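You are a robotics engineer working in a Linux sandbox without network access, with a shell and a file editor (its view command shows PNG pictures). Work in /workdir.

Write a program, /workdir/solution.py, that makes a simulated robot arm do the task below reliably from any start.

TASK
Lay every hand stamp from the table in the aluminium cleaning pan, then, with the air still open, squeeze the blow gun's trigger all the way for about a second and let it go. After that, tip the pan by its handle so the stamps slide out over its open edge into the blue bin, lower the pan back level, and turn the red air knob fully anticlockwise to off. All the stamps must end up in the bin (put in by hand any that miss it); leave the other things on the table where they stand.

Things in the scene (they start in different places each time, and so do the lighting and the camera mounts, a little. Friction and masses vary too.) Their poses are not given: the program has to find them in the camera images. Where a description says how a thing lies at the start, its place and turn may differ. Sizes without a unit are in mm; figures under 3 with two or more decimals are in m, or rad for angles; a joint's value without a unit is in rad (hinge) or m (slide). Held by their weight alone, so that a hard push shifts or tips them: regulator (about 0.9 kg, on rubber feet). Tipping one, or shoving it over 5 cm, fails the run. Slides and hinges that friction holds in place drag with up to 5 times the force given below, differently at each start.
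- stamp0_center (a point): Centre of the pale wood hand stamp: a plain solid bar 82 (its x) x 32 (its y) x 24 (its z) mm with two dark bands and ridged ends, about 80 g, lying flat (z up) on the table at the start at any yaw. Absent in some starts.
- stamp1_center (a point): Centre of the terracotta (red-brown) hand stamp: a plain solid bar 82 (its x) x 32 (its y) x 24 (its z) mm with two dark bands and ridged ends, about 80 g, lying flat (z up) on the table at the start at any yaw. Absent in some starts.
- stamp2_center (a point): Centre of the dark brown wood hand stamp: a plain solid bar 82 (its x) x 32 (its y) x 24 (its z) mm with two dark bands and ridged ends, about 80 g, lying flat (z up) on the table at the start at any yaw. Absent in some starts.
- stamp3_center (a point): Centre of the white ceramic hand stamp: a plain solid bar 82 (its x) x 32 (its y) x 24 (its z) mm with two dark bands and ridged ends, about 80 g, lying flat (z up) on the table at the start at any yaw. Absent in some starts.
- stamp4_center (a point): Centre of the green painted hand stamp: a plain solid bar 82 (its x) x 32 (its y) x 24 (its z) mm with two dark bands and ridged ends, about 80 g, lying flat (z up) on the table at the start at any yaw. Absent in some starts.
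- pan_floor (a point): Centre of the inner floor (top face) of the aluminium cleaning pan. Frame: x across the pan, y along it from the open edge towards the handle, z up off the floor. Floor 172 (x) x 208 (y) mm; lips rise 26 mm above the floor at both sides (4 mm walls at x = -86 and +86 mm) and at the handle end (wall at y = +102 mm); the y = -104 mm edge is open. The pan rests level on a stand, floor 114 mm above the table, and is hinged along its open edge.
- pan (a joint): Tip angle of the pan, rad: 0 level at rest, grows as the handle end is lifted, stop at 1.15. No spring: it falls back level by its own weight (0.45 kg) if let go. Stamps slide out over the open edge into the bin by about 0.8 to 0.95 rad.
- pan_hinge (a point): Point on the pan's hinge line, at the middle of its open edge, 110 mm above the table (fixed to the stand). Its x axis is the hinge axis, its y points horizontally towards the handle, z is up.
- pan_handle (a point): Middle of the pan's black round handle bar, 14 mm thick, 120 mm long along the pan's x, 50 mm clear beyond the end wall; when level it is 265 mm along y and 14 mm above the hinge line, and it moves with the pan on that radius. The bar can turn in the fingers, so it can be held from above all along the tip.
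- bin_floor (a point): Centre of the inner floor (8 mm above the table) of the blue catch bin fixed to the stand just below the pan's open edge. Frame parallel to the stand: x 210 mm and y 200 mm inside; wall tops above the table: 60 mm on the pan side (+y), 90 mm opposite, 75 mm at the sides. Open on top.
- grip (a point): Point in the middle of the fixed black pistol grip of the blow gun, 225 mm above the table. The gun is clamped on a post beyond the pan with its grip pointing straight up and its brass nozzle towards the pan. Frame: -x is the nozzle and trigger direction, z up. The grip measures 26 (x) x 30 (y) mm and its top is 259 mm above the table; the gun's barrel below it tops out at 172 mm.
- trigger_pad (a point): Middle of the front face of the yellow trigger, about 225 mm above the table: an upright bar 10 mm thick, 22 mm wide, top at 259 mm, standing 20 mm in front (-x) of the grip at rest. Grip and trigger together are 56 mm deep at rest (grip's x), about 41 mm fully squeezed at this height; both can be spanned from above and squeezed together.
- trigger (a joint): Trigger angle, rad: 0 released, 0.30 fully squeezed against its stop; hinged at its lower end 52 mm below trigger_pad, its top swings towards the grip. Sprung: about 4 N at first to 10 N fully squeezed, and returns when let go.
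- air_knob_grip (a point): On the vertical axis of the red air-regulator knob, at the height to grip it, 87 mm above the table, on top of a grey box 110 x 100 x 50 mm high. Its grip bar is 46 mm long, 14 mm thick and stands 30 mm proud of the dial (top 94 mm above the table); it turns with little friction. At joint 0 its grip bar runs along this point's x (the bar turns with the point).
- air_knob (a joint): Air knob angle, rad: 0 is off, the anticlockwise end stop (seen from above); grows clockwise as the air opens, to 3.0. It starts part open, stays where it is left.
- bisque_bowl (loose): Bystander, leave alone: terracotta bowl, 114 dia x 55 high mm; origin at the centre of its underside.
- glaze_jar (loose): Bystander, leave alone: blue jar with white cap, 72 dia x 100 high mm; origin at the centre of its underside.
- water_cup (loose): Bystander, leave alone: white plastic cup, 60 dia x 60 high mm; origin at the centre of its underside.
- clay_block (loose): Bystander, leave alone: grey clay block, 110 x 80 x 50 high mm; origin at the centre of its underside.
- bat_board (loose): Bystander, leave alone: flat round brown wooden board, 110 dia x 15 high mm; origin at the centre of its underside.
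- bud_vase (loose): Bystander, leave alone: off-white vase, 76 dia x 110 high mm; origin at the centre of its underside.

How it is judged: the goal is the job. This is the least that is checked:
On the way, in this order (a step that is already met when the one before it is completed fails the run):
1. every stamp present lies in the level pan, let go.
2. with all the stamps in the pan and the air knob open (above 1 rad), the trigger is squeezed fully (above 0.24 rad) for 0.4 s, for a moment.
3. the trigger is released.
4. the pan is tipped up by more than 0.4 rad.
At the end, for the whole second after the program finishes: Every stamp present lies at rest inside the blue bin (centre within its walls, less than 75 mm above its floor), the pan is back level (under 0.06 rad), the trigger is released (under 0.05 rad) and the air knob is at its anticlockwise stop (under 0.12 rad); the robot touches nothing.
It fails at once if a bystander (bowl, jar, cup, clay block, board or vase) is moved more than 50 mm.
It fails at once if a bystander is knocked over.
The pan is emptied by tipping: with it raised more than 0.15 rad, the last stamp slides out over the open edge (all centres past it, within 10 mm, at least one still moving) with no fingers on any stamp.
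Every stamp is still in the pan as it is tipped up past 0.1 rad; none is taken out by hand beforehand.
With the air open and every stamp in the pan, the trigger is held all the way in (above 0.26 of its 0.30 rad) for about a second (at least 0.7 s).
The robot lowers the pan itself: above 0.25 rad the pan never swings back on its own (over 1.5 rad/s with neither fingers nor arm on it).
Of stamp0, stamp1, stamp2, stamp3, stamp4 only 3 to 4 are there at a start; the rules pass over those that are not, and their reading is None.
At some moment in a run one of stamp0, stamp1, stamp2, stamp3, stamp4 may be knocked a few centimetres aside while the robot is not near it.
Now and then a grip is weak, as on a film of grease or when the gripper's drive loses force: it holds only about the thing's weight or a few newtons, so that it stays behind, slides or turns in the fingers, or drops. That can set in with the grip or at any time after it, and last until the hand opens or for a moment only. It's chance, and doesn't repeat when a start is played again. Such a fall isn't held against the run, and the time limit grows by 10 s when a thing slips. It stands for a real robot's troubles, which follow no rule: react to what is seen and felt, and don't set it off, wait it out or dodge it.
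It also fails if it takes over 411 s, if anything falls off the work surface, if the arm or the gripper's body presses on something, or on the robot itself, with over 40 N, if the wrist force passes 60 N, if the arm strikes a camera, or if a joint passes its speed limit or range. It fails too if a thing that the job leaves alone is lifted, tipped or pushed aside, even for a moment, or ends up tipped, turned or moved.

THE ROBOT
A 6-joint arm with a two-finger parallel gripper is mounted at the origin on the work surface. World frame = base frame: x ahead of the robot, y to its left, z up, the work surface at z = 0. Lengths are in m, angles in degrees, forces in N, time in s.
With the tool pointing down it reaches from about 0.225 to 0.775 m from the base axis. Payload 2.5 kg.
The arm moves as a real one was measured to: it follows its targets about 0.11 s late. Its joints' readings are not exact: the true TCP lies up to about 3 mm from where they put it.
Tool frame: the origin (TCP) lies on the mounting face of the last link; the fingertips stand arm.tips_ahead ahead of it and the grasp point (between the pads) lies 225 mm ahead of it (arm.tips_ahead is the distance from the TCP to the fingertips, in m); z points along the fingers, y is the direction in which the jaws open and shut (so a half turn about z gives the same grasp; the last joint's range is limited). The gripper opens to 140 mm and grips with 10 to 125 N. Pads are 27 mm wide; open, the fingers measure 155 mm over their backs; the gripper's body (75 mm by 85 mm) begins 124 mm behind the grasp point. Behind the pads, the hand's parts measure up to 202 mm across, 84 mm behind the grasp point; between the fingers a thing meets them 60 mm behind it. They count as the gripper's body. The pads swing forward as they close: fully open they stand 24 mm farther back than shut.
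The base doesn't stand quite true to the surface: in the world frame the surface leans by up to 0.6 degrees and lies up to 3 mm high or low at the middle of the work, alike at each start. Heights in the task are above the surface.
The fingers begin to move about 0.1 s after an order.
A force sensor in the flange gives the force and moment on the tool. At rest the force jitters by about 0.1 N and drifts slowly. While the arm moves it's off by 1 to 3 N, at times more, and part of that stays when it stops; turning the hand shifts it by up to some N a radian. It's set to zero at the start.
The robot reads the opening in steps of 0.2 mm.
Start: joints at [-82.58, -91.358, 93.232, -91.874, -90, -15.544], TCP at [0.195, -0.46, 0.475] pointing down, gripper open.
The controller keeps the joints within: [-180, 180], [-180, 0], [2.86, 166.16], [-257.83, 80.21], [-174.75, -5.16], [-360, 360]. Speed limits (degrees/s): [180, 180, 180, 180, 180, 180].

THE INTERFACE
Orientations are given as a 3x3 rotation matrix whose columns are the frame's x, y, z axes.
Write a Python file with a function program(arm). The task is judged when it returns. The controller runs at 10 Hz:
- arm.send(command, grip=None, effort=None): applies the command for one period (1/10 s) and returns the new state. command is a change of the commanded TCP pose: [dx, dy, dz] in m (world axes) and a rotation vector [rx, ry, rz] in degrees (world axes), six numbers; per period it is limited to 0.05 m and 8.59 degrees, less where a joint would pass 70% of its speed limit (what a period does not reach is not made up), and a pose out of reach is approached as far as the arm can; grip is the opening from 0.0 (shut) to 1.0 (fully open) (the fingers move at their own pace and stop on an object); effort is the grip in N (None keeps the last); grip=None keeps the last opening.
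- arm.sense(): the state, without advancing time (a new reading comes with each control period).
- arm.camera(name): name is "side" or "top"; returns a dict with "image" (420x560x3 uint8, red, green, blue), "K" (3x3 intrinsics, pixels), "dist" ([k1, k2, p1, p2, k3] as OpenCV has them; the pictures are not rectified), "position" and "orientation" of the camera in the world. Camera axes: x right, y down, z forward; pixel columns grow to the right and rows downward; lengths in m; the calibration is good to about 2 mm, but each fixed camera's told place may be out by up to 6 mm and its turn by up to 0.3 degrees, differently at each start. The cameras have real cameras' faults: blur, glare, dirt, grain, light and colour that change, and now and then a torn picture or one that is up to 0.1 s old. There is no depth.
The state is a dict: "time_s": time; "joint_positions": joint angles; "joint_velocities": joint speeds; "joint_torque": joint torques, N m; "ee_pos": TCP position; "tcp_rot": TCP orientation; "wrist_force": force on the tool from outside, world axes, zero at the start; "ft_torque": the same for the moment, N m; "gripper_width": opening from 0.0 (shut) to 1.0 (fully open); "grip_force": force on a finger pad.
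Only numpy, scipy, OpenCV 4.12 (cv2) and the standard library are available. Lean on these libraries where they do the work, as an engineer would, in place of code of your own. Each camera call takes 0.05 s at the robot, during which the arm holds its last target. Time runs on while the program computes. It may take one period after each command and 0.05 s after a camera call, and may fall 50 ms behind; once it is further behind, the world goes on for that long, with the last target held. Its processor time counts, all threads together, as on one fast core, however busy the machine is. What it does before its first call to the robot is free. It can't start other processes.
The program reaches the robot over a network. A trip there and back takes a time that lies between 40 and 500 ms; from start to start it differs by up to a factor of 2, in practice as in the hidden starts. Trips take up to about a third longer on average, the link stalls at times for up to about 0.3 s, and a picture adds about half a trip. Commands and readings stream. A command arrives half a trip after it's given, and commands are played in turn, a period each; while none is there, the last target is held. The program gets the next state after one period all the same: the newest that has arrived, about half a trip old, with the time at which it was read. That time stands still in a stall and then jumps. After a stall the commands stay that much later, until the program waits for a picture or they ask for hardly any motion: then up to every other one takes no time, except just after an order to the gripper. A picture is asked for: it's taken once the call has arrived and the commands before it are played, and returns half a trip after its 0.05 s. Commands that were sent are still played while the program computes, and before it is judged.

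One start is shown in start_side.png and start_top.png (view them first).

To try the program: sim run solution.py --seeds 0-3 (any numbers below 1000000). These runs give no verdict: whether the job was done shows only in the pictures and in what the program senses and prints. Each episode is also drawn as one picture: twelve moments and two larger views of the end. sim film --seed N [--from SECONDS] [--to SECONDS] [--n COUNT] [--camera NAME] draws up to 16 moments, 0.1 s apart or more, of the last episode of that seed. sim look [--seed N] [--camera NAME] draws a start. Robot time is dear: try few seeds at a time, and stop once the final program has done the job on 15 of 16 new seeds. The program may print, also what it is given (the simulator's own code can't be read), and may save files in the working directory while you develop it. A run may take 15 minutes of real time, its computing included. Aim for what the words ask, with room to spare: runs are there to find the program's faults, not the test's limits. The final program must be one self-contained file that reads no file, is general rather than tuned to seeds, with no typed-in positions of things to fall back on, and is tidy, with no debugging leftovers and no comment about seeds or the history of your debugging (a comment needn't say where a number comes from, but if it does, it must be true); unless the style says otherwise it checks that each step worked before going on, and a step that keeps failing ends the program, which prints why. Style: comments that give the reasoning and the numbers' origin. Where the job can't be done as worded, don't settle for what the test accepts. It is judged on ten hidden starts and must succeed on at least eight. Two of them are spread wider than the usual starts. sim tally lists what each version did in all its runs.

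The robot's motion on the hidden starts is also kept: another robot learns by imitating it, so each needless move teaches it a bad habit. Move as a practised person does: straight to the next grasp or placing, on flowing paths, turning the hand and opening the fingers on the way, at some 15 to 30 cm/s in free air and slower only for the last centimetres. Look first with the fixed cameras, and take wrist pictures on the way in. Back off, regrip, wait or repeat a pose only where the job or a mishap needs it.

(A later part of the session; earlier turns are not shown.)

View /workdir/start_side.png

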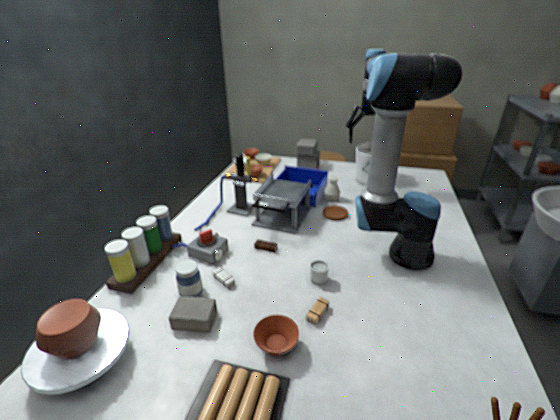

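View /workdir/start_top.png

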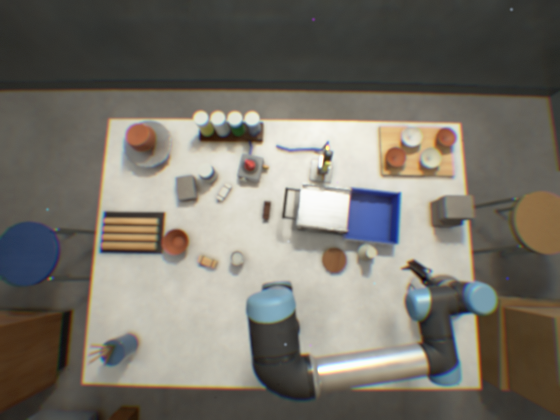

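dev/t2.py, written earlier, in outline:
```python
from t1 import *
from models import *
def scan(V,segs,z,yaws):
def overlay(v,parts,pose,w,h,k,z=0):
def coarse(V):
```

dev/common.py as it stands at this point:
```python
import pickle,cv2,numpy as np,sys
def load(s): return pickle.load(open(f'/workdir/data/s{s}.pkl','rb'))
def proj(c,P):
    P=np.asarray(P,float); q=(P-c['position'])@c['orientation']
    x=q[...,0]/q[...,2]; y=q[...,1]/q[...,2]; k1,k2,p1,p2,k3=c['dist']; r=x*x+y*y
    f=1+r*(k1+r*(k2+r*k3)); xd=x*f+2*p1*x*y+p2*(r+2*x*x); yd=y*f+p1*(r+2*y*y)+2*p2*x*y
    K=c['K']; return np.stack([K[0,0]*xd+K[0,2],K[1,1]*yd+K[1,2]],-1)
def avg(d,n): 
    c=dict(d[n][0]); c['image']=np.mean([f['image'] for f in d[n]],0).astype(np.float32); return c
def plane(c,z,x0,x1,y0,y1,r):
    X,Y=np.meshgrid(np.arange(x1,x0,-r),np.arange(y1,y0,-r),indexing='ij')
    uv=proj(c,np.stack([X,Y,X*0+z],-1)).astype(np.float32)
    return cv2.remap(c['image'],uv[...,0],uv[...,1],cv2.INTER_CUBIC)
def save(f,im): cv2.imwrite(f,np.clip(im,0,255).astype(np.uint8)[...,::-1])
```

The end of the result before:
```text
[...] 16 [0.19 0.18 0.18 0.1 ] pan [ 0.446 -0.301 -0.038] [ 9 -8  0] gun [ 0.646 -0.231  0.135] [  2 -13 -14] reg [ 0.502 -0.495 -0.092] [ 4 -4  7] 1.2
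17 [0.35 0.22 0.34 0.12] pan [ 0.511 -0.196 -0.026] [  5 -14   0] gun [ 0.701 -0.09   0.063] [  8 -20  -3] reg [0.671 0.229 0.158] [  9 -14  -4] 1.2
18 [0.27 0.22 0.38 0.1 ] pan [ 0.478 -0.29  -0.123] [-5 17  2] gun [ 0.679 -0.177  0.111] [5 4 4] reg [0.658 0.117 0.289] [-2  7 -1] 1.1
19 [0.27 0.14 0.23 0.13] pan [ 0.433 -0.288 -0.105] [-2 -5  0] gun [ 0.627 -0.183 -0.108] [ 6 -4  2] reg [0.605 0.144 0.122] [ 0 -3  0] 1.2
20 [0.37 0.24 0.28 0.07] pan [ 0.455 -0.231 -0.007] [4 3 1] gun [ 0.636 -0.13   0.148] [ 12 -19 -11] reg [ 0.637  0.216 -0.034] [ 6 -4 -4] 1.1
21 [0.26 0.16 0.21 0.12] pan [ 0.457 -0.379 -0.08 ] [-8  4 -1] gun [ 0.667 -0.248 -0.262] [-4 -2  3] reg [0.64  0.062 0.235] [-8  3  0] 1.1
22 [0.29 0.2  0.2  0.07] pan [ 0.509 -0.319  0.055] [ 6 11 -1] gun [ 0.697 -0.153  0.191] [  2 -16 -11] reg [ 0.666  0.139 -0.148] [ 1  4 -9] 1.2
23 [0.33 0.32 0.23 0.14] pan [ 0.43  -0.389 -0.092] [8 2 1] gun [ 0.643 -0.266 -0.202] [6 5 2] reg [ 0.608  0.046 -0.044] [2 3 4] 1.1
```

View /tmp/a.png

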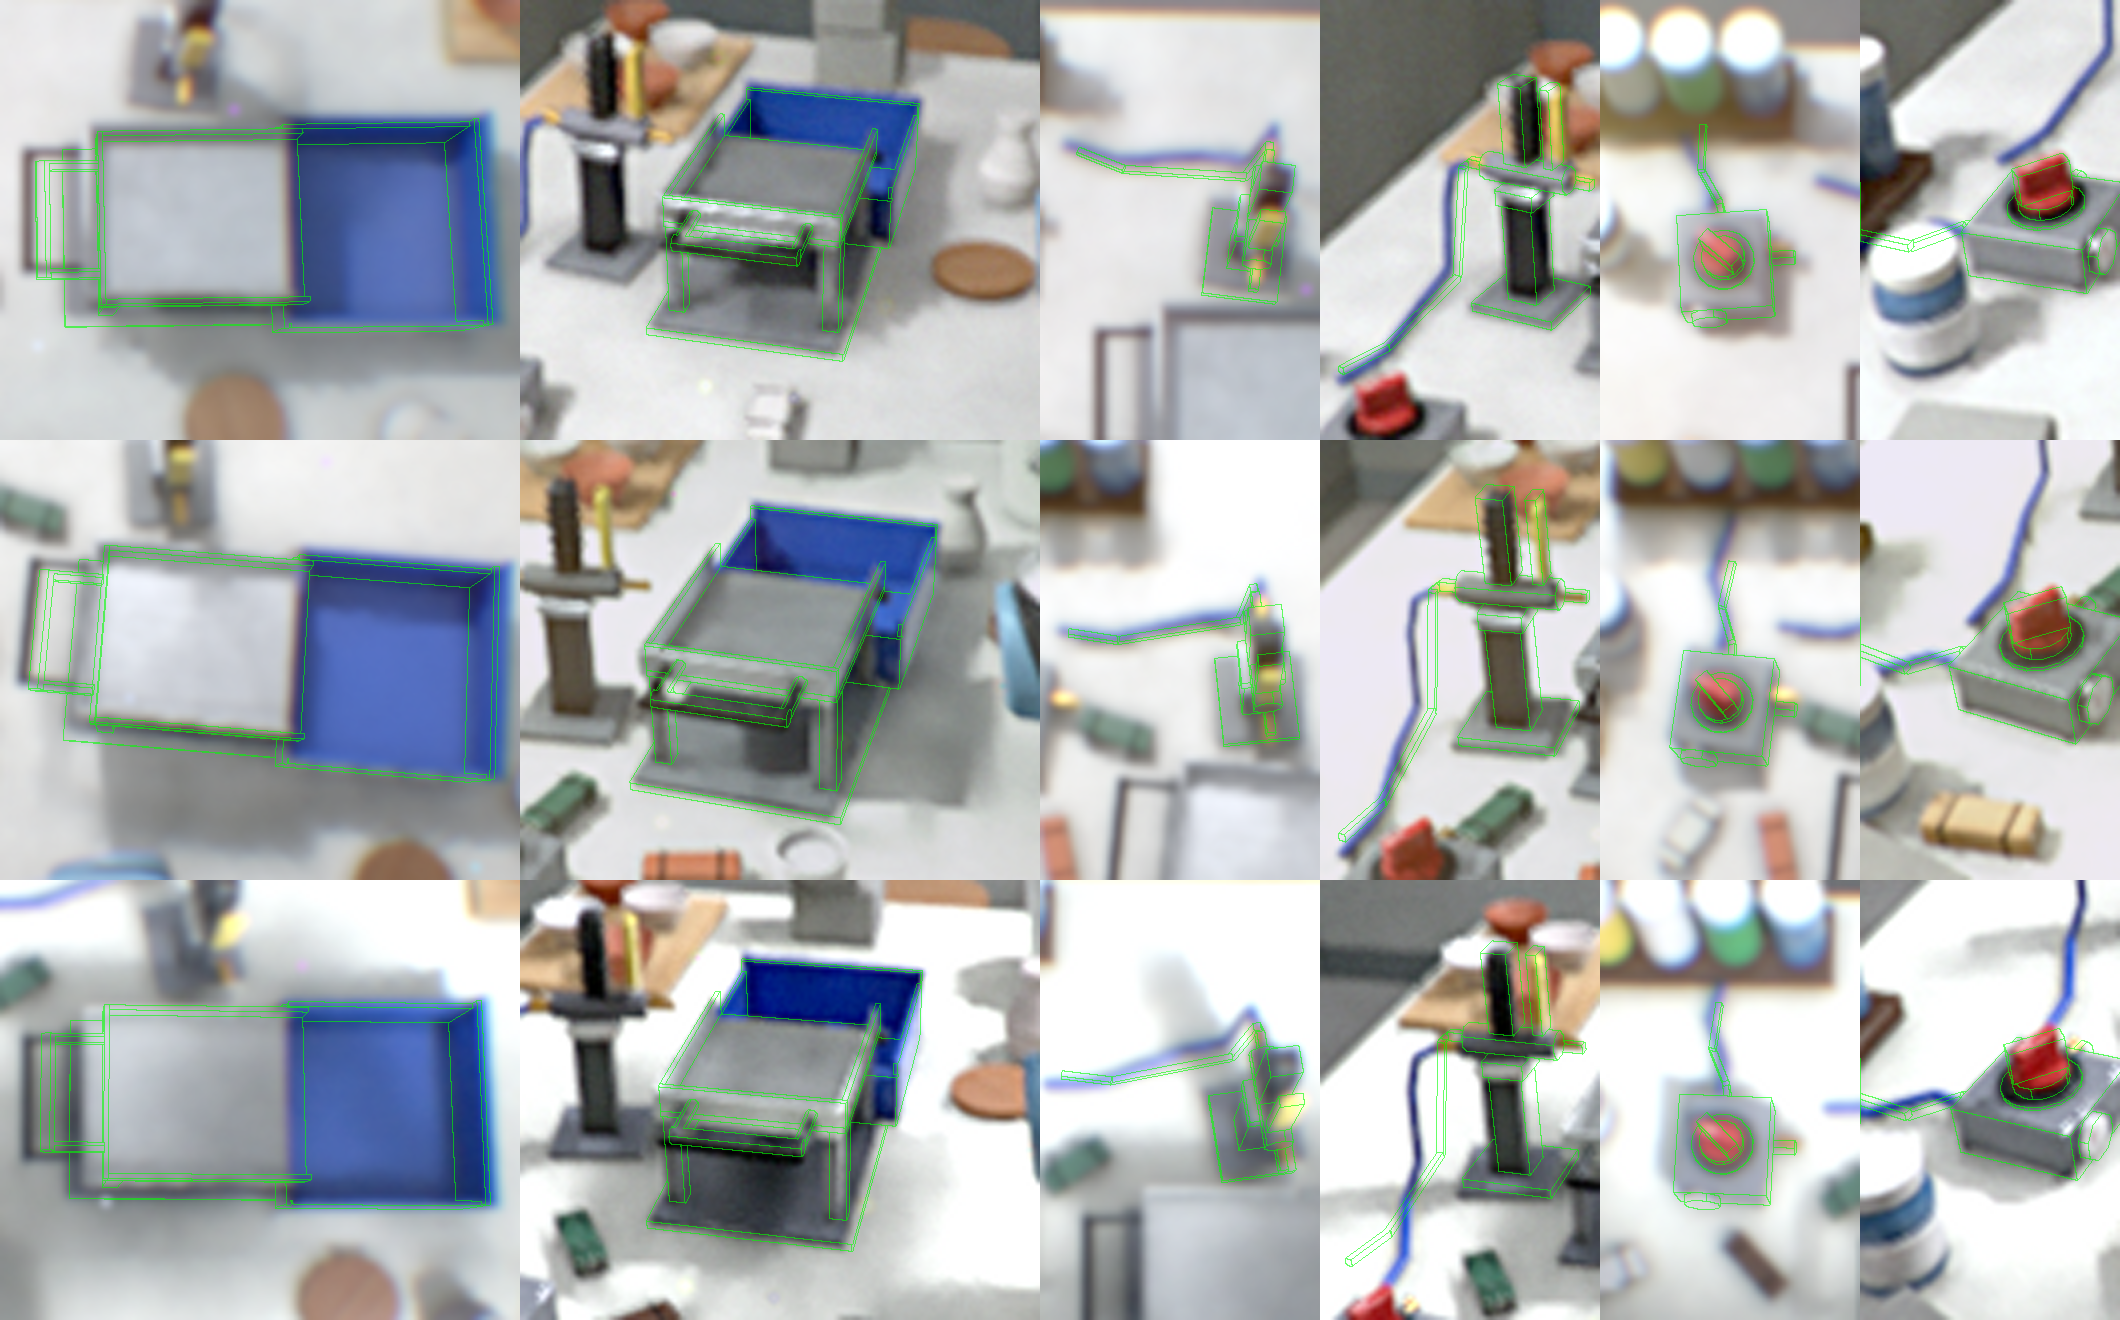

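```bash
cd /workdir/dev; cat > shape.py <<'E'
from t2 import *
import json
from multiprocessing import Pool
res=pickle.load(open('poses.pkl','rb'))
G.update(bin_y=-112,base_x=95,h1x=90,h2x=100,h3x=90,tail=70,k1y=15,k2y=30,k3y=35)
def job(name):
    seeds=[1,2,3,5,7,9,10,12,13,15,17,19,20,21,22,23]
    keys={'pan':'bin_y base_x base_y0 base_y1 base_z arm_x leg_x leg_y leg','gun':'gx0 gx1 gy gz post postx postz clamp clampz bar0 bar1 barr noz tail h1x h1z h2x h2y h2z h3x h3y h4x h4y','reg':'rx ry rcx rcy ring ringz dial gau_y gau_z gau_r gau_x nipx nipy nipz k1x k1y k1z k2x k2y k3x k3y'}[name].split()
    V={s:views(s) for s in seeds}; g=dict(G); turn={s:.8 for s in seeds}
    mk=lambda g,s:{'pan':lambda:pan(g),'gun':lambda:gun(g),'reg':lambda:regulator(turn[s],g)}[name]()
    P={s:[p.copy() for p in res[s][name]] for s in seeds}
    if name=='pan':
        for s in seeds:
            for p in P[s]: p[1]+=.012
    for it in range(7):
        W={}
        for s in seeds:
            for i in (0,1):
                f=[fit_view(V[s][i],mk(g,s),p) for p in (P[s][i],P[s][1-i])]
                P[s][i]=min(f,key=lambda x:x[1].cost-x[1].blank_cost())[0]
                W[s,i]=Window(V[s][i],mk(g,s),np.r_[P[s][i][:2],0],P[s][i][2],margin=6)
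                W[s,i].solve(W[s,i].labels(mk(g,s),np.r_[P[s][i][:2],0],P[s][i][2])); W[s,i].w0=W[s,i].weight
        def c1(parts,s,i):
            w=W[s,i]; w.weight=w.w0; return w.solve(w.labels(parts,np.r_[P[s][i][:2],0],P[s][i][2]))
        if name=='reg':
            for s in seeds: turn[s]=min(np.arange(0,np.pi,.1),key=lambda a:c1(regulator(a,g),s,1))
        def cost(g):
            parts=mk(g,seeds[0])
            return sum(c1(mk(g,s) if name=='reg' else parts,s,i) for s in seeds for i in (0,1))
        best=cost(g)
        for k in keys:
            st=[6,4,3,2,2,1,1][it]
            for d in (st,-st):
                moved=False
                while True:
                    h=dict(g); h[k]+=d
                    c=cost(h) if h[k]!=0 or k[-1] in'xy0' else 1e9
                    if c<best: best,g,moved=c,h,True
                    else: break
                if moved: break
        print(name,it,round(best),{k:g[k] for k in keys},flush=True)
    print(name,np.array([(P[s][1]-P[s][0])*[1e3,1e3,57] for s in seeds]).round().astype(int).T, {s:round(t,1) for s,t in turn.items()} if name=='reg' else '')
    return {k:g[k] for k in keys}
if __name__=='__main__':
    out={}
    for r in Pool(3).map(job,['pan','gun','reg']): out.update(r)
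    json.dump(out,open('G.json','w'))
E
export OMP_NUM_THREADS=1 OPENBLAS_NUM_THREADS=1; time python3 shape.py
```

```text
gun 0 50910 {'gx0': -50, 'gx1': 56, 'gy': 48, 'gz': 10, 'post': 18, 'postx': 0, 'postz': 131, 'clamp': 22, 'clampz': 148, 'bar0': -55, 'bar1': 39, 'barr': 14, 'noz': -82, 'tail': 64, 'h1x': 90, 'h1z': 144, 'h2x': 100, 'h2y': 10, 'h2z': 21, 'h3x': 90, 'h3y': 156, 'h4x': 100, 'h4y': 217}
pan 0 98030 {'bin_y': -112, 'base_x': 95, 'base_y0': -2, 'base_y1': 228, 'base_z': 20, 'arm_x': 62, 'leg_x': 80, 'leg_y': 189, 'leg': 8}
reg 0 33359 {'rx': 55, 'ry': 50, 'rcx': 0, 'rcy': 0, 'ring': 39, 'ringz': 53, 'dial': 23, 'gau_y': 22, 'gau_z': 28, 'gau_r': 19, 'gau_x': 64, 'nipx': 11, 'nipy': 78, 'nipz': 30, 'k1x': 104, 'k1y': 21, 'k1z': 20, 'k2x': 143, 'k2y': 36, 'k3x': 204, 'k3y': 29}
gun 1 49648 {'gx0': -46, 'gx1': 52, 'gy': 48, 'gz': 14, 'post': 18, 'postx': 0, 'postz': 131, 'clamp': 22, 'clampz': 148, 'bar0': -55, 'bar1': 39, 'barr': 14, 'noz': -82, 'tail': 64, 'h1x': 90, 'h1z': 144, 'h2x': 100, 'h2y': 6, 'h2z': 25, 'h3x': 90, 'h3y': 160, 'h4x': 100, 'h4y': 221}
pan 1 95066 {'bin_y': -112, 'base_x': 91, 'base_y0': -10, 'base_y1': 224, 'base_z': 36, 'arm_x': 62, 'leg_x': 80, 'leg_y': 189, 'leg': 8}
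gun 2 48832 {'gx0': -46, 'gx1': 52, 'gy': 48, 'gz': 14, 'post': 18, 'postx': 0, 'postz': 134, 'clamp': 22, 'clampz': 148, 'bar0': -55, 'bar1': 39, 'barr': 14, 'noz': -82, 'tail': 64, 'h1x': 90, 'h1z': 144, 'h2x': 100, 'h2y': 6, 'h2z': 25, 'h3x': 90, 'h3y': 157, 'h4x': 100, 'h4y': 221}
pan 2 94126 {'bin_y': -112, 'base_x': 91, 'base_y0': -13, 'base_y1': 224, 'base_z': 39, 'arm_x': 59, 'leg_x': 80, 'leg_y': 192, 'leg': 8}
reg 1 34262 {'rx': 55, 'ry': 46, 'rcx': 0, 'rcy': 0, 'ring': 35, 'ringz': 57, 'dial': 23, 'gau_y': 22, 'gau_z': 32, 'gau_r': 19, 'gau_x': 60, 'nipx': 11, 'nipy': 78, 'nipz': 30, 'k1x': 108, 'k1y': 21, 'k1z': 20, 'k2x': 151, 'k2y': 40, 'k3x': 208, 'k3y': 29}
gun 3 48518 {'gx0': -48, 'gx1': 52, 'gy': 48, 'gz': 14, 'post': 18, 'postx': 2, 'postz': 134, 'clamp': 22, 'clampz': 148, 'bar0': -53, 'bar1': 39, 'barr': 14, 'noz': -82, 'tail': 66, 'h1x': 90, 'h1z': 144, 'h2x': 100, 'h2y': 6, 'h2z': 25, 'h3x': 90, 'h3y': 157, 'h4x': 100, 'h4y': 221}
pan 3 94045 {'bin_y': -112, 'base_x': 91, 'base_y0': -9, 'base_y1': 224, 'base_z': 41, 'arm_x': 61, 'leg_x': 78, 'leg_y': 192, 'leg': 8}
gun 4 48505 {'gx0': -46, 'gx1': 52, 'gy': 48, 'gz': 14, 'post': 18, 'postx': 2, 'postz': 134, 'clamp': 22, 'clampz': 150, 'bar0': -53, 'bar1': 41, 'barr': 14, 'noz': -82, 'tail': 66, 'h1x': 92, 'h1z': 142, 'h2x': 100, 'h2y': 6, 'h2z': 25, 'h3x': 90, 'h3y': 159, 'h4x': 100, 'h4y': 221}
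pan 4 93981 {'bin_y': -112, 'base_x': 89, 'base_y0': -7, 'base_y1': 224, 'base_z': 41, 'arm_x': 61, 'leg_x': 78, 'leg_y': 192, 'leg': 8}
reg 2 31938 {'rx': 55, 'ry': 46, 'rcx': 0, 'rcy': 0, 'ring': 35, 'ringz': 57, 'dial': 23, 'gau_y': 22, 'gau_z': 32, 'gau_r': 19, 'gau_x': 60, 'nipx': 11, 'nipy': 78, 'nipz': 30, 'k1x': 111, 'k1y': 21, 'k1z': 20, 'k2x': 154, 'k2y': 40, 'k3x': 211, 'k3y': 29}
gun 5 47903 {'gx0': -46, 'gx1': 52, 'gy': 48, 'gz': 13, 'post': 18, 'postx': 2, 'postz': 133, 'clamp': 22, 'clampz': 150, 'bar0': -53, 'bar1': 40, 'barr': 14, 'noz': -82, 'tail': 66, 'h1x': 93, 'h1z': 141, 'h2x': 101, 'h2y': 6, 'h2z': 24, 'h3x': 89, 'h3y': 160, 'h4x': 101, 'h4y': 221}
pan 5 93480 {'bin_y': -113, 'base_x': 89, 'base_y0': -9, 'base_y1': 225, 'base_z': 41, 'arm_x': 60, 'leg_x': 78, 'leg_y': 193, 'leg': 8}
gun 6 47719 {'gx0': -46, 'gx1': 53, 'gy': 47, 'gz': 13, 'post': 18, 'postx': 3, 'postz': 133, 'clamp': 22, 'clampz': 150, 'bar0': -53, 'bar1': 41, 'barr': 14, 'noz': -81, 'tail': 66, 'h1x': 93, 'h1z': 139, 'h2x': 102, 'h2y': 4, 'h2z': 25, 'h3x': 89, 'h3y': 161, 'h4x': 101, 'h4y': 221}
pan 6 93744 {'bin_y': -113, 'base_x': 90, 'base_y0': -8, 'base_y1': 225, 'base_z': 40, 'arm_x': 60, 'leg_x': 78, 'leg_y': 193, 'leg': 8}
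reg 3 31674 {'rx': 53, 'ry': 48, 'rcx': 0, 'rcy': 0, 'ring': 35, 'ringz': 57, 'dial': 23, 'gau_y': 22, 'gau_z': 32, 'gau_r': 19, 'gau_x': 60, 'nipx': 13, 'nipy': 78, 'nipz': 30, 'k1x': 109, 'k1y': 19, 'k1z': 18, 'k2x': 154, 'k2y': 40, 'k3x': 217, 'k3y': 29}
reg 4 32232 {'rx': 53, 'ry': 48, 'rcx': 0, 'rcy': 0, 'ring': 35, 'ringz': 57, 'dial': 25, 'gau_y': 22, 'gau_z': 32, 'gau_r': 19, 'gau_x': 60, 'nipx': 13, 'nipy': 78, 'nipz': 30, 'k1x': 109, 'k1y': 19, 'k1z': 18, 'k2x': 154, 'k2y': 40, 'k3x': 223, 'k3y': 29}
reg 5 33248 {'rx': 53, 'ry': 48, 'rcx': 0, 'rcy': 0, 'ring': 36, 'ringz': 57, 'dial': 24, 'gau_y': 22, 'gau_z': 32, 'gau_r': 19, 'gau_x': 61, 'nipx': 13, 'nipy': 79, 'nipz': 30, 'k1x': 109, 'k1y': 19, 'k1z': 18, 'k2x': 154, 'k2y': 40, 'k3x': 223, 'k3y': 29}
reg 6 33351 {'rx': 53, 'ry': 48, 'rcx': 0, 'rcy': 0, 'ring': 36, 'ringz': 57, 'dial': 24, 'gau_y': 22, 'gau_z': 32, 'gau_r': 19, 'gau_x': 61, 'nipx': 13, 'nipy': 79, 'nipz': 30, 'k1x': 109, 'k1y': 19, 'k1z': 18, 'k2x': 154, 'k2y': 41, 'k3x': 224, 'k3y': 28}
gun [[  7   0   8   3   2  -8  -2  10 -12  -2  14   0   7 -14   3   6]
 [-12   2 -10   3   1  17  12  -6  -7   0 -19  -2  -3   2   1   3]
 [  1  -1   1  -1   0   0   0   0  -1   0   0   0   0   0   1   1]] 
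pan [[  6  -2   4   1   3  -7  -3   7  -9  -4   8  -1   4 -10   6   5]
 [-13   5  -6   4   3  19  11  -6 -11   1 -17  -1  -2   1   0   1]
 [  0   0   1   0   1   1   0   1   0   0   0   0   0   1   1   1]] 
reg [[  5  -1   3   0   2 -11  -5   9 -11  -1  11   0   7 -11   0   1]
 [-10   4  -1   4   3  16   7  -9  -7  -4 -13  -2  -3   3   4   3]
 [ -1  -3  -1  -1  -3  -2  -2   0  -2  -2   0  -2  -1  -2  -1  -1]] {1: np.float64(1.9), 2: np.float64(1.7), 3: np.float64(0.8), 5: np.float64(1.6), 7: np.float64(1.2), 9: np.float64(1.3), 10: np.float64(0.8), 12: np.float64(1.2), 13: np.float64(0.7), 15: np.float64(1.4), 17: np.float64(1.2), 19: np.float64(1.2), 20: np.float64(1.5), 21: np.float64(0.8), 22: np.float64(1.5), 23: np.float64(1.1)}

real	2m38.609s
user	5m9.613s
sys	0m1.817s
```

```bash
cd /workdir/dev; cat > mot.py <<'E'
import numpy as np, pickle
from scipy.spatial.transform import Rotation
from scipy import ndimage
def hand_rot(yaw,tilt): return Rotation.from_euler('ZXY',[yaw,np.pi,tilt]).as_matrix()
class Hand:
    def __init__(s,arm):
        s.arm=arm; s.s=arm.sense(); s.p=s.s['ee_pos'].copy(); s.R=s.s['tcp_rot'].copy()
        s.q=np.r_[s.p+s.R[:,2]*.225,np.arctan2(s.R[1,0],s.R[0,0]),0]; s.log=[]; s.tag=''; s.pics=[]
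    def step(s,q=None,w=None,e=None):
        q=s.q if q is None else np.array(q,float)
        R=hand_rot(*q[3:]); p=q[:3]-R[:,2]*.225
        s.s=s.arm.send(np.r_[p-s.p,Rotation.from_matrix(R@s.R.T).as_rotvec(degrees=True)],None if w is None else w/.14,e)
        s.p,s.R,s.q=p,R,q; s.log.append((s.tag,q,s.s)); return s.s
    def wait(s,n,w=None,e=None):
        for i in range(n): s.step(None,w,e)
    def go(s,q,v=.25,w=None):
        q=np.array(q,float); q0=s.q; n=int(max(np.linalg.norm(q[:3]-q0[:3])/v,np.abs(q[3:]-q0[3:]).max()/.8)*15)+2
        for i in range(1,n+1): s.step(q0+(q-q0)*(1-np.cos(np.pi*i/n))/2,w)
    def pic(s): s.pics.append((s.tag,s.q,s.s,s.arm.camera('side'),s.arm.camera('top')))
E
cat > e1_body.py <<'E'
def program(arm):
    h=Hand(arm)
    h.go([.3,-.1,.3,0,0],w=0)
    for k,(x,y) in enumerate(PTS):
        h.tag='move'; h.go([x,y,.2,0,0]); h.go([x,y,.031,0,0]); h.wait(8); f0=h.s['wrist_force'].copy(); h.tag='probe%d'%k
        for i in range(90):
            h.step(h.q-[0,0,.00025,0,0])
            if h.s['wrist_force'][2]-f0[2]>4: break
        h.wait(5); print(x,y,'tipz',round(h.q[2]-.0189,4),h.s['ee_pos'][2]-.2439,h.s['wrist_force']-f0)
        h.tag='move'; h.go([x,y,.2,0,0])
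    h.go([.22,.4,.2,0,0])
    for w in (0,.06,.1,.14):
        h.tag='w%g'%w; h.wait(15,w); h.pic()
    pickle.dump((h.log,h.pics),open('/workdir/data/e1_SEED.pkl','wb'))
E
for s in 3 17; do (cat mot.py; echo "PTS=[(.3,-.05),(.42,.33),(.58,.02),(.62,.55 ) ,(.18,.4)]" | ( [ $s = 17 ] && echo "PTS=[(.3,-.05),(.35,.12),(.62,.07),(.18,.33)]" || echo "PTS=[(.3,-.05),(.5,.3),(.62,.01),(.18,.33)]"); sed s/SEED/$s/ e1_body.py) > e1.py; sim run e1.py --seeds $s; done
cat > pl.py <<'E'
import pickle,numpy as np,sys
np.set_printoptions(precision=2,suppress=True,linewidth=200)
log,pics=pickle.load(open(sys.argv[1],'rb'))
for t,q,s in log:
    if t in sys.argv[2:]:
        g=s['ee_pos']+s['tcp_rot'][:,2]*.225
        print(t,round(s['time_s'],2),q*[1e3,1e3,1e3,57.3,57.3],(g-q[:3])*1e3,'yaw %.1f'%np.degrees(np.arctan2(s['tcp_rot'][1,0],s['tcp_rot'][0,0])),'F',s['wrist_force'],'Tz %.3f'%s['ft_torque'][2],'w %.1f g %.1f'%(s['gripper_width']*140,s['grip_force']))
E
python3 pl.py ../data/e1_3.pkl probe1 | tail -16;python3 pl.py ../data/e1_3.pkl w0.06 w0.14
```

```text
seed 3: ran (52.43 s)
  peaks (forces smoothed over 0.04 s; joint_speed as a share of its limit): {'wrist_N': 47.54, 'joint_speed': 0.23}
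  printed:
    0.3 -0.05 tipz 0.0008 0.0015906508915627116 [-17.25232005   9.69626679  43.42226405]
    0.5 0.3 tipz 0.0038 0.004755937147881556 [-8.64534655 -3.33881988 18.10836792]
    0.62 0.01 tipz 0.0038 0.004747892947595006 [-8.64449075  0.80513031 16.2900697 ]
    0.18 0.33 tipz 0.0013 0.0020900688547415003 [-11.27136551  -9.53408419  34.29070186]
seed 3 drawn, picture: /workdir/dev/pics/film_27_3.png
1 run
seed 17: ran (50.99 s)
  peaks (forces smoothed over 0.04 s; joint_speed as a share of its limit): {'wrist_N': 50.15, 'joint_speed': 0.24}
  printed:
    0.3 -0.05 tipz 0.0008 0.0015906514357852952 [-17.13792215  10.24914463  43.02957787]
    0.35 0.12 tipz 0.0016 0.002547236856199675 [-21.73691768  -0.18686128  46.45790261]
    0.62 0.07 tipz 0.0041 0.004975377758657945 [-7.77957628  0.62793748 15.0638712 ]
    0.18 0.33 tipz 0.0013 0.002090069067876732 [-12.08594548  -9.35981238  33.21449389]
seed 17 drawn, picture: /workdir/dev/pics/film_28_17.png
1 run
probe1 18.19 [500.   300.    25.25   0.     0.  ] [-0.    0.    0.84] yaw 0.0 F [-0.96 -0.48 -0.2 ] Tz 0.003 w 0.0 g 0.0
probe1 18.29 [500. 300.  25.   0.   0.] [-0.01  0.    0.84] yaw -0.0 F [-0.98  0.26  0.1 ] Tz -0.014 w 0.0 g 0.0
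probe1 18.39 [500.   300.    24.75   0.     0.  ] [-0.01 -0.    0.84] yaw 0.0 F [-1.14 -0.73  0.07] Tz -0.022 w 0.0 g 0.0
probe1 18.48 [500.  300.   24.5   0.    0. ] [-0.   -0.01  0.86] yaw -0.0 F [-0.96 -0.27 -0.41] Tz -0.001 w 0.0 g 0.0
probe1 18.59 [500.   300.    24.25   0.     0.  ] [-0.01 -0.    0.84] yaw -0.0 F [-1.12 -0.29 -0.11] Tz -0.008 w 0.0 g 0.0
probe1 18.69 [500. 300.  24.   0.   0.] [-0.    0.    0.84] yaw -0.0 F [-1.44  0.23 -0.58] Tz -0.006 w 0.0 g 0.0
probe1 18.79 [500.   300.    23.75   0.     0.  ] [-0.    0.    0.84] yaw -0.0 F [-1.25  0.43 -0.56] Tz -0.006 w 0.0 g 0.0
probe1 18.88 [500.  300.   23.5   0.    0. ] [-0.   -0.    0.86] yaw 0.0 F [-1.02  0.29 -0.63] Tz 0.022 w 0.0 g 0.0
probe1 18.99 [500.   300.    23.25   0.     0.  ] [ 0.   -0.    0.85] yaw -0.0 F [-1.18  0.06 -0.27] Tz 0.009 w 0.0 g 0.0
probe1 19.09 [500. 300.  23.   0.   0.] [ 0.   -0.    0.85] yaw -0.0 F [-1.62  0.01  0.19] Tz -0.002 w 0.0 g 0.4
probe1 19.19 [500.   300.    22.75   0.     0.  ] [0.02 0.01 1.02] yaw 0.0 F [-4.44 -0.76  5.3 ] Tz -0.015 w 0.0 g 2.9
probe1 19.29 [500.   300.    22.75   0.     0.  ] [0.03 0.03 0.98] yaw 0.0 F [-6.35 -2.    9.47] Tz -0.020 w 0.0 g 5.0
probe1 19.39 [500.   300.    22.75   0.     0.  ] [0.04 0.04 0.93] yaw 0.0 F [-8.13 -2.63 13.72] Tz -0.012 w 0.0 g 7.0
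probe1 19.49 [500.   300.    22.75   0.     0.  ] [0.05 0.05 0.9 ] yaw 0.0 F [-10.19  -3.36  17.56] Tz -0.009 w 0.0 g 8.8
probe1 19.59 [500.   300.    22.75   0.     0.  ] [0.06 0.06 0.9 ] yaw 0.0 F [-9.89 -3.32 17.61] Tz -0.012 w 0.0 g 8.9
probe1 19.69 [500.   300.    22.75   0.     0.  ] [0.06 0.06 0.91] yaw 0.0 F [-10.    -3.49  17.53] Tz -0.014 w 0.0 g 8.9
w0.06 44.27 [220. 400. 200.   0.   0.] [-0.01 -0.01 -0.  ] yaw 0.0 F [-1.37  0.54 -0.7 ] Tz -0.018 w 0.0 g 0.0
w0.06 44.38 [220. 400. 200.   0.   0.] [-0.02 -0.   -0.  ] yaw -0.0 F [-1.6   0.54 -0.92] Tz -0.004 w 0.0 g 0.0
w0.06 44.48 [220. 400. 200.   0.   0.] [-0.01 -0.    0.01] yaw -0.0 F [-1.53  0.17 -0.63] Tz -0.006 w 0.0 g 0.0
w0.06 44.58 [220. 400. 200.   0.   0.] [-0.01 -0.    0.  ] yaw -0.0 F [-1.81  0.56 -0.73] Tz -0.006 w 16.1 g 0.0
w0.06 44.67 [220. 400. 200.   0.   0.] [-0.01 -0.01 -0.  ] yaw 0.0 F [-1.63  0.66 -0.78] Tz 0.000 w 39.1 g 0.0
w0.06 44.77 [220. 400. 200.   0.   0.] [-0.01 -0.   -0.  ] yaw 0.0 F [-1.5   0.74 -0.75] Tz -0.006 w 59.6 g 0.0
w0.06 44.88 [220. 400. 200.   0.   0.] [-0.01 -0.01 -0.  ] yaw 0.0 F [-2.12  0.25 -0.7 ] Tz 0.000 w 60.0 g 0.0
w0.06 44.98 [220. 400. 200.   0.   0.] [-0.01 -0.01 -0.  ] yaw 0.0 F [-1.75  0.36 -0.65] Tz 0.004 w 60.0 g 0.0
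w0.06 45.08 [220. 400. 200.   0.   0.] [-0.01 -0.01 -0.  ] yaw 0.0 F [-1.58  0.21 -0.7 ] Tz -0.014 w 60.0 g 0.0
w0.06 45.18 [220. 400. 200.   0.   0.] [-0.01 -0.    0.  ] yaw -0.0 F [-1.62  0.22 -0.73] Tz -0.001 w 60.0 g 0.0
w0.06 45.27 [220. 400. 200.   0.   0.] [-0.01 -0.    0.  ] yaw -0.0 F [-1.4   0.57 -1.03] Tz -0.013 w 60.0 g 0.0
w0.06 45.38 [220. 400. 200.   0.   0.] [-0.01 -0.01 -0.  ] yaw 0.0 F [-1.8   0.23 -0.81] Tz 0.003 w 60.0 g 0.0
w0.06 45.48 [220. 400. 200.   0.   0.] [-0.01 -0.    0.  ] yaw -0.0 F [-1.74  0.46 -0.69] Tz 0.015 w 60.0 g 0.0
w0.06 45.58 [220. 400. 200.   0.   0.] [-0. -0.  0.] yaw -0.0 F [-1.71  0.24 -0.97] Tz -0.025 w 60.0 g 0.0
w0.06 45.68 [220. 400. 200.   0.   0.] [-0.01 -0.    0.  ] yaw -0.0 F [-1.45  0.11 -0.97] Tz 0.005 w 60.0 g 0.0
w0.14 48.83 [220. 400. 200.   0.   0.] [-0.01 -0.01 -0.  ] yaw -0.0 F [-1.31  0.09 -0.91] Tz 0.010 w 99.9 g 0.0
w0.14 48.93 [220. 400. 200.   0.   0.] [-0.01 -0.    0.  ] yaw -0.0 F [-1.52  0.52 -0.72] Tz 0.000 w 99.9 g 0.0
w0.14 49.03 [220. 400. 200.   0.   0.] [-0.01  0.    0.  ] yaw 0.0 F [-1.64  0.59 -1.13] Tz 0.000 w 99.9 g 0.0
w0.14 49.13 [220. 400. 200.   0.   0.] [-0.01 -0.   -0.  ] yaw -0.0 F [-1.77  0.3  -0.18] Tz 0.003 w 118.3 g 0.0
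w0.14 49.23 [220. 400. 200.   0.   0.] [-0. -0.  0.] yaw -0.0 F [-1.46  0.45 -0.55] Tz -0.008 w 139.4 g 0.0
w0.14 49.33 [220. 400. 200.   0.   0.] [-0.01 -0.    0.  ] yaw -0.0 F [-1.72 -0.04 -0.82] Tz -0.011 w 140.0 g 0.0
w0.14 49.42 [220. 400. 200.   0.   0.] [-0.01 -0.01  0.  ] yaw -0.0 F [-1.56  0.29 -0.4 ] Tz 0.004 w 140.0 g 0.0
w0.14 49.53 [220. 400. 200.   0.   0.] [-0.01 -0.01 -0.  ] yaw 0.0 F [-1.38  0.25 -0.6 ] Tz -0.029 w 140.0 g 0.0
w0.14 49.63 [220. 400. 200.   0.   0.] [-0.01 -0.01  0.  ] yaw -0.0 F [-1.55  0.33 -0.91] Tz 0.000 w 140.0 g 0.0
w0.14 49.73 [220. 400. 200.   0.   0.] [-0.01 -0.01 -0.  ] yaw 0.0 F [-1.41  0.39 -0.84] Tz 0.002 w 140.0 g 0.0
w0.14 49.83 [220. 400. 200.   0.   0.] [-0.01 -0.    0.  ] yaw -0.0 F [-1.78  0.37 -0.77] Tz 0.002 w 140.0 g 0.0
w0.14 49.93 [220. 400. 200.   0.   0.] [-0.01 -0.01 -0.  ] yaw 0.0 F [-1.7   0.18 -0.63] Tz -0.005 w 140.0 g 0.0
w0.14 50.03 [220. 400. 200.   0.   0.] [-0.01 -0.    0.01] yaw -0.0 F [-1.46  0.2  -0.78] Tz 0.007 w 140.0 g 0.0
w0.14 50.13 [220. 400. 200.   0.   0.] [-0.01 -0.   -0.  ] yaw 0.0 F [-1.52  0.33 -0.7 ] Tz -0.019 w 140.0 g 0.0
w0.14 50.23 [220. 400. 200.   0.   0.] [-0.01 -0.    0.  ] yaw -0.0 F [-1.35  0.45 -0.86] Tz -0.000 w 140.0 g 0.0
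```

```bash
cd /workdir/dev; cat > v3.py <<'E'
from common import *
rows=[]
for s in (3,17):
    log,pics=pickle.load(open(f'../data/e1_{s}.pkl','rb')); r=[]
    for t,q,st,side,top in pics:
        u,v=proj(side,q[:3]+[0,0,.06]).astype(int); im=cv2.resize(side['image'][v-70:v+50,u-50:u+50],None,fx=4,fy=4,interpolation=cv2.INTER_CUBIC)
        r.append(im)
    r.append(cv2.resize(top['image'][150:390,60:260],None,fx=2,fy=2)); rows.append(np.hstack(r))
save('/tmp/a.png',np.vstack(rows))
E
python3 v3.py
cat > fused.py <<'E'
from t2 import *
import json
G.update(json.load(open('G.json'))); G.update(base_z=10,base_y1=215,base_x=95,base_y0=0)
res=pickle.load(open('poses.pkl','rb'))
def fused(s):
    V=views(s); out={}
    for n,parts in (('pan',pan()),('gun',gun()),('reg',regulator(1.2))):
        P=[]
        for v in V:
            st=[p+[0,.01*(n=='pan'),0] for p in res[s][n]]
            P.append(min([fit_view(v,parts,p,z=-.0004+.0072*p[0]+.0029*p[1],rounds=12) for p in st],key=lambda x:x[1].cost-x[1].blank_cost())[0])
        out[n]=P
    return V,out
if __name__=='__main__':
  rows=[]
  for s in (3,17,20):
    V,r=fused(s); print(s,r)
    rows.append(np.hstack([overlay(v,p,r[n][i],w,110,4,.003) for n,p,w in (('pan',pan(),130),('gun',gun(),70),('reg',regulator(1.2),65)) for i,v in enumerate(V)]))
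  save('/tmp/b.png',np.vstack(rows))
E
python3 fused.py
```

View /tmp/a.png

View /tmp/b.png

```text
3 {'pan': [array([ 0.47838473, -0.24173287,  0.01709866]), array([ 0.48287074, -0.24650753,  0.02675665])], 'gun': [array([ 0.65913398, -0.13915135, -0.12433696]), array([ 0.66497464, -0.14306453, -0.10893008])], 'reg': [array([0.67493318, 0.16989614, 0.05186828]), array([0.67611825, 0.17689784, 0.03754041])]}
17 {'pan': [array([ 0.51063026, -0.18627243, -0.02477784]), array([ 0.51719977, -0.1977596 , -0.03256543])], 'gun': [array([ 0.6965102 , -0.09084499,  0.02890725]), array([ 0.70819591, -0.10384724,  0.02504354])], 'reg': [array([0.6685688 , 0.22736591, 0.08990566]), array([0.67688016, 0.22177823, 0.07578609])]}
20 {'pan': [array([ 4.53636157e-01, -2.13894093e-01,  3.88340564e-04]), array([ 0.45911754, -0.21062434,  0.01087726])], 'gun': [array([ 0.6423188 , -0.13161753,  0.21826277]), array([ 0.64734456, -0.13052112,  0.19267505])], 'reg': [array([ 0.63505953,  0.21531606, -0.10222572]), array([ 0.64025191,  0.21883526, -0.13214341])]}
```

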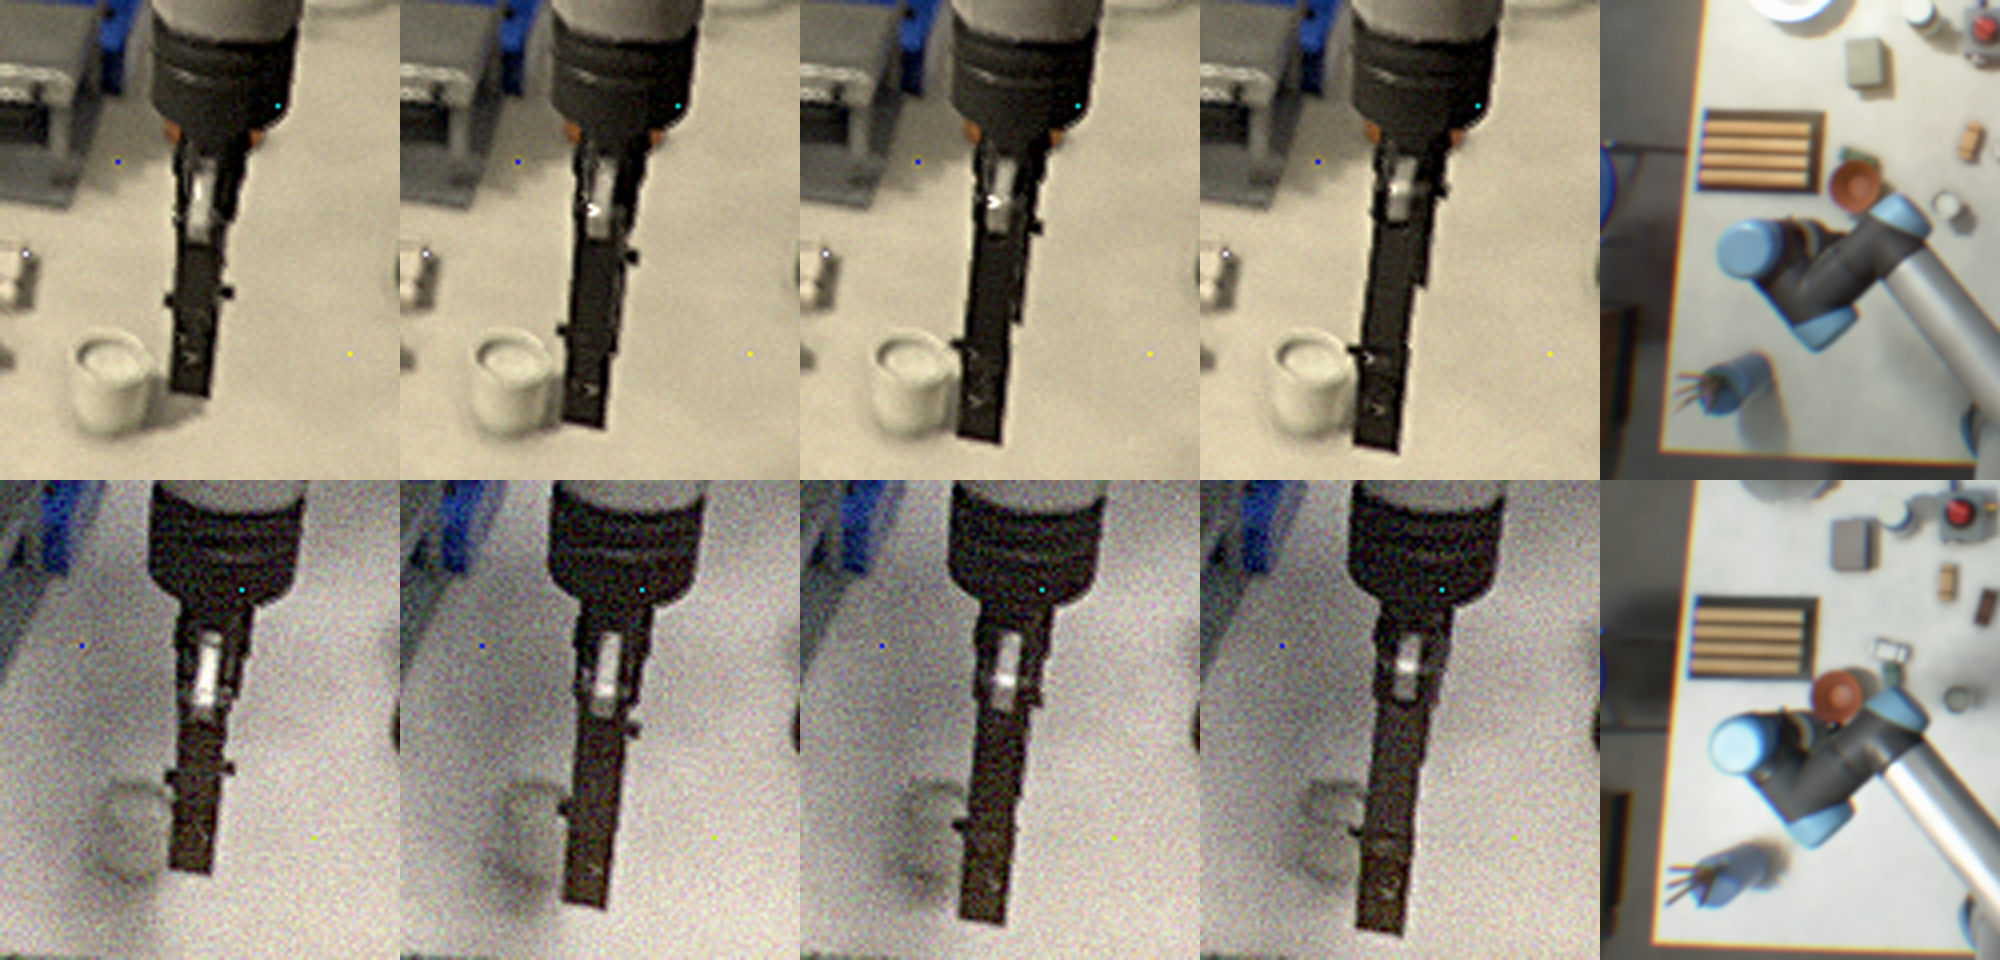

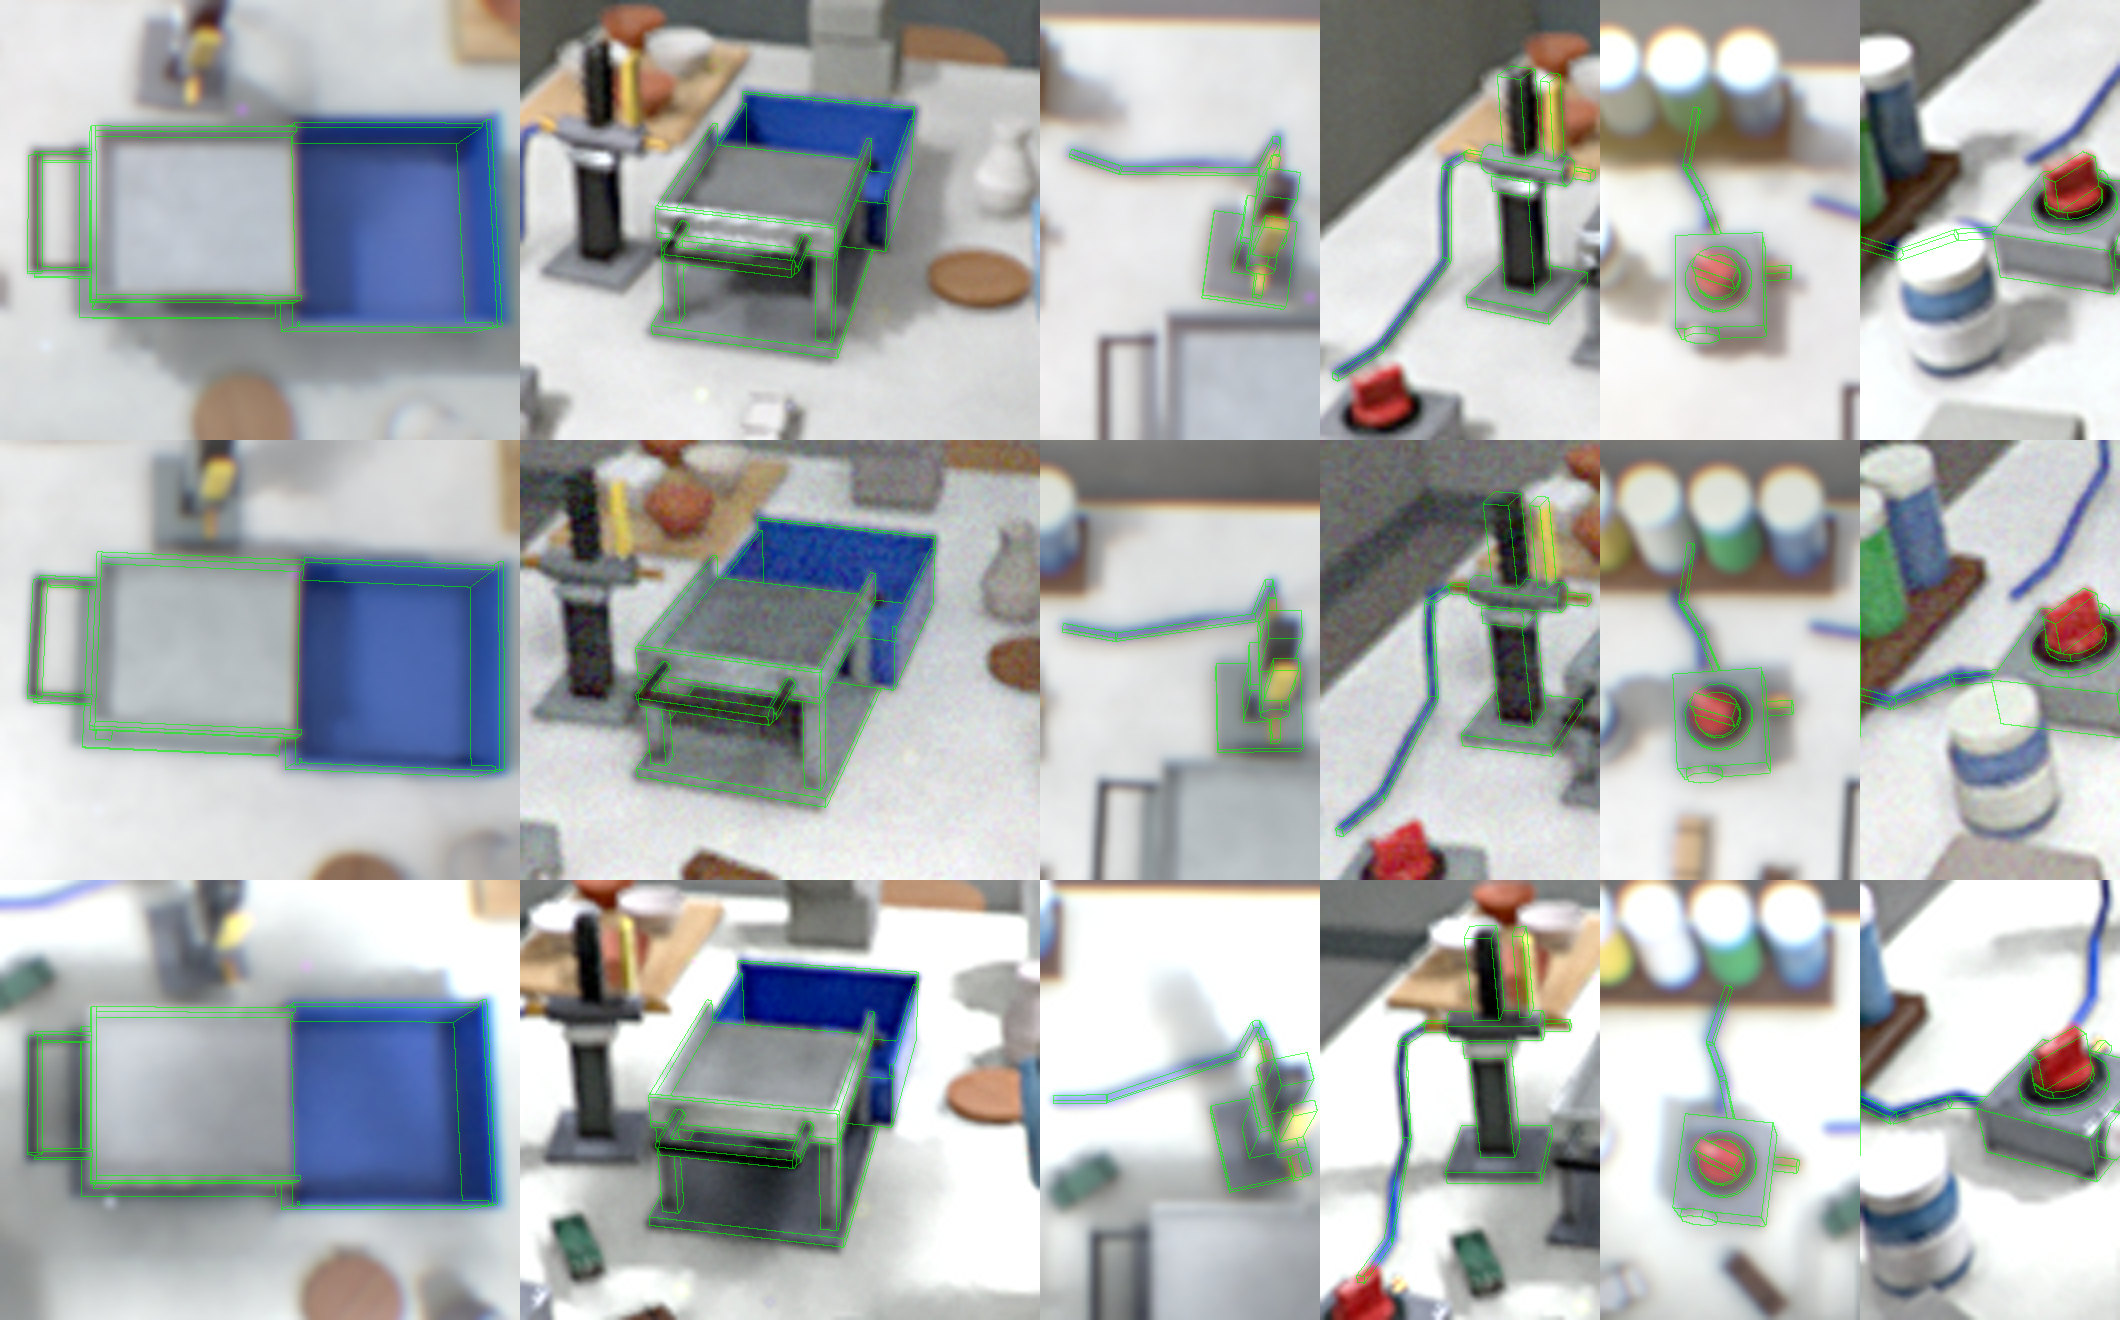

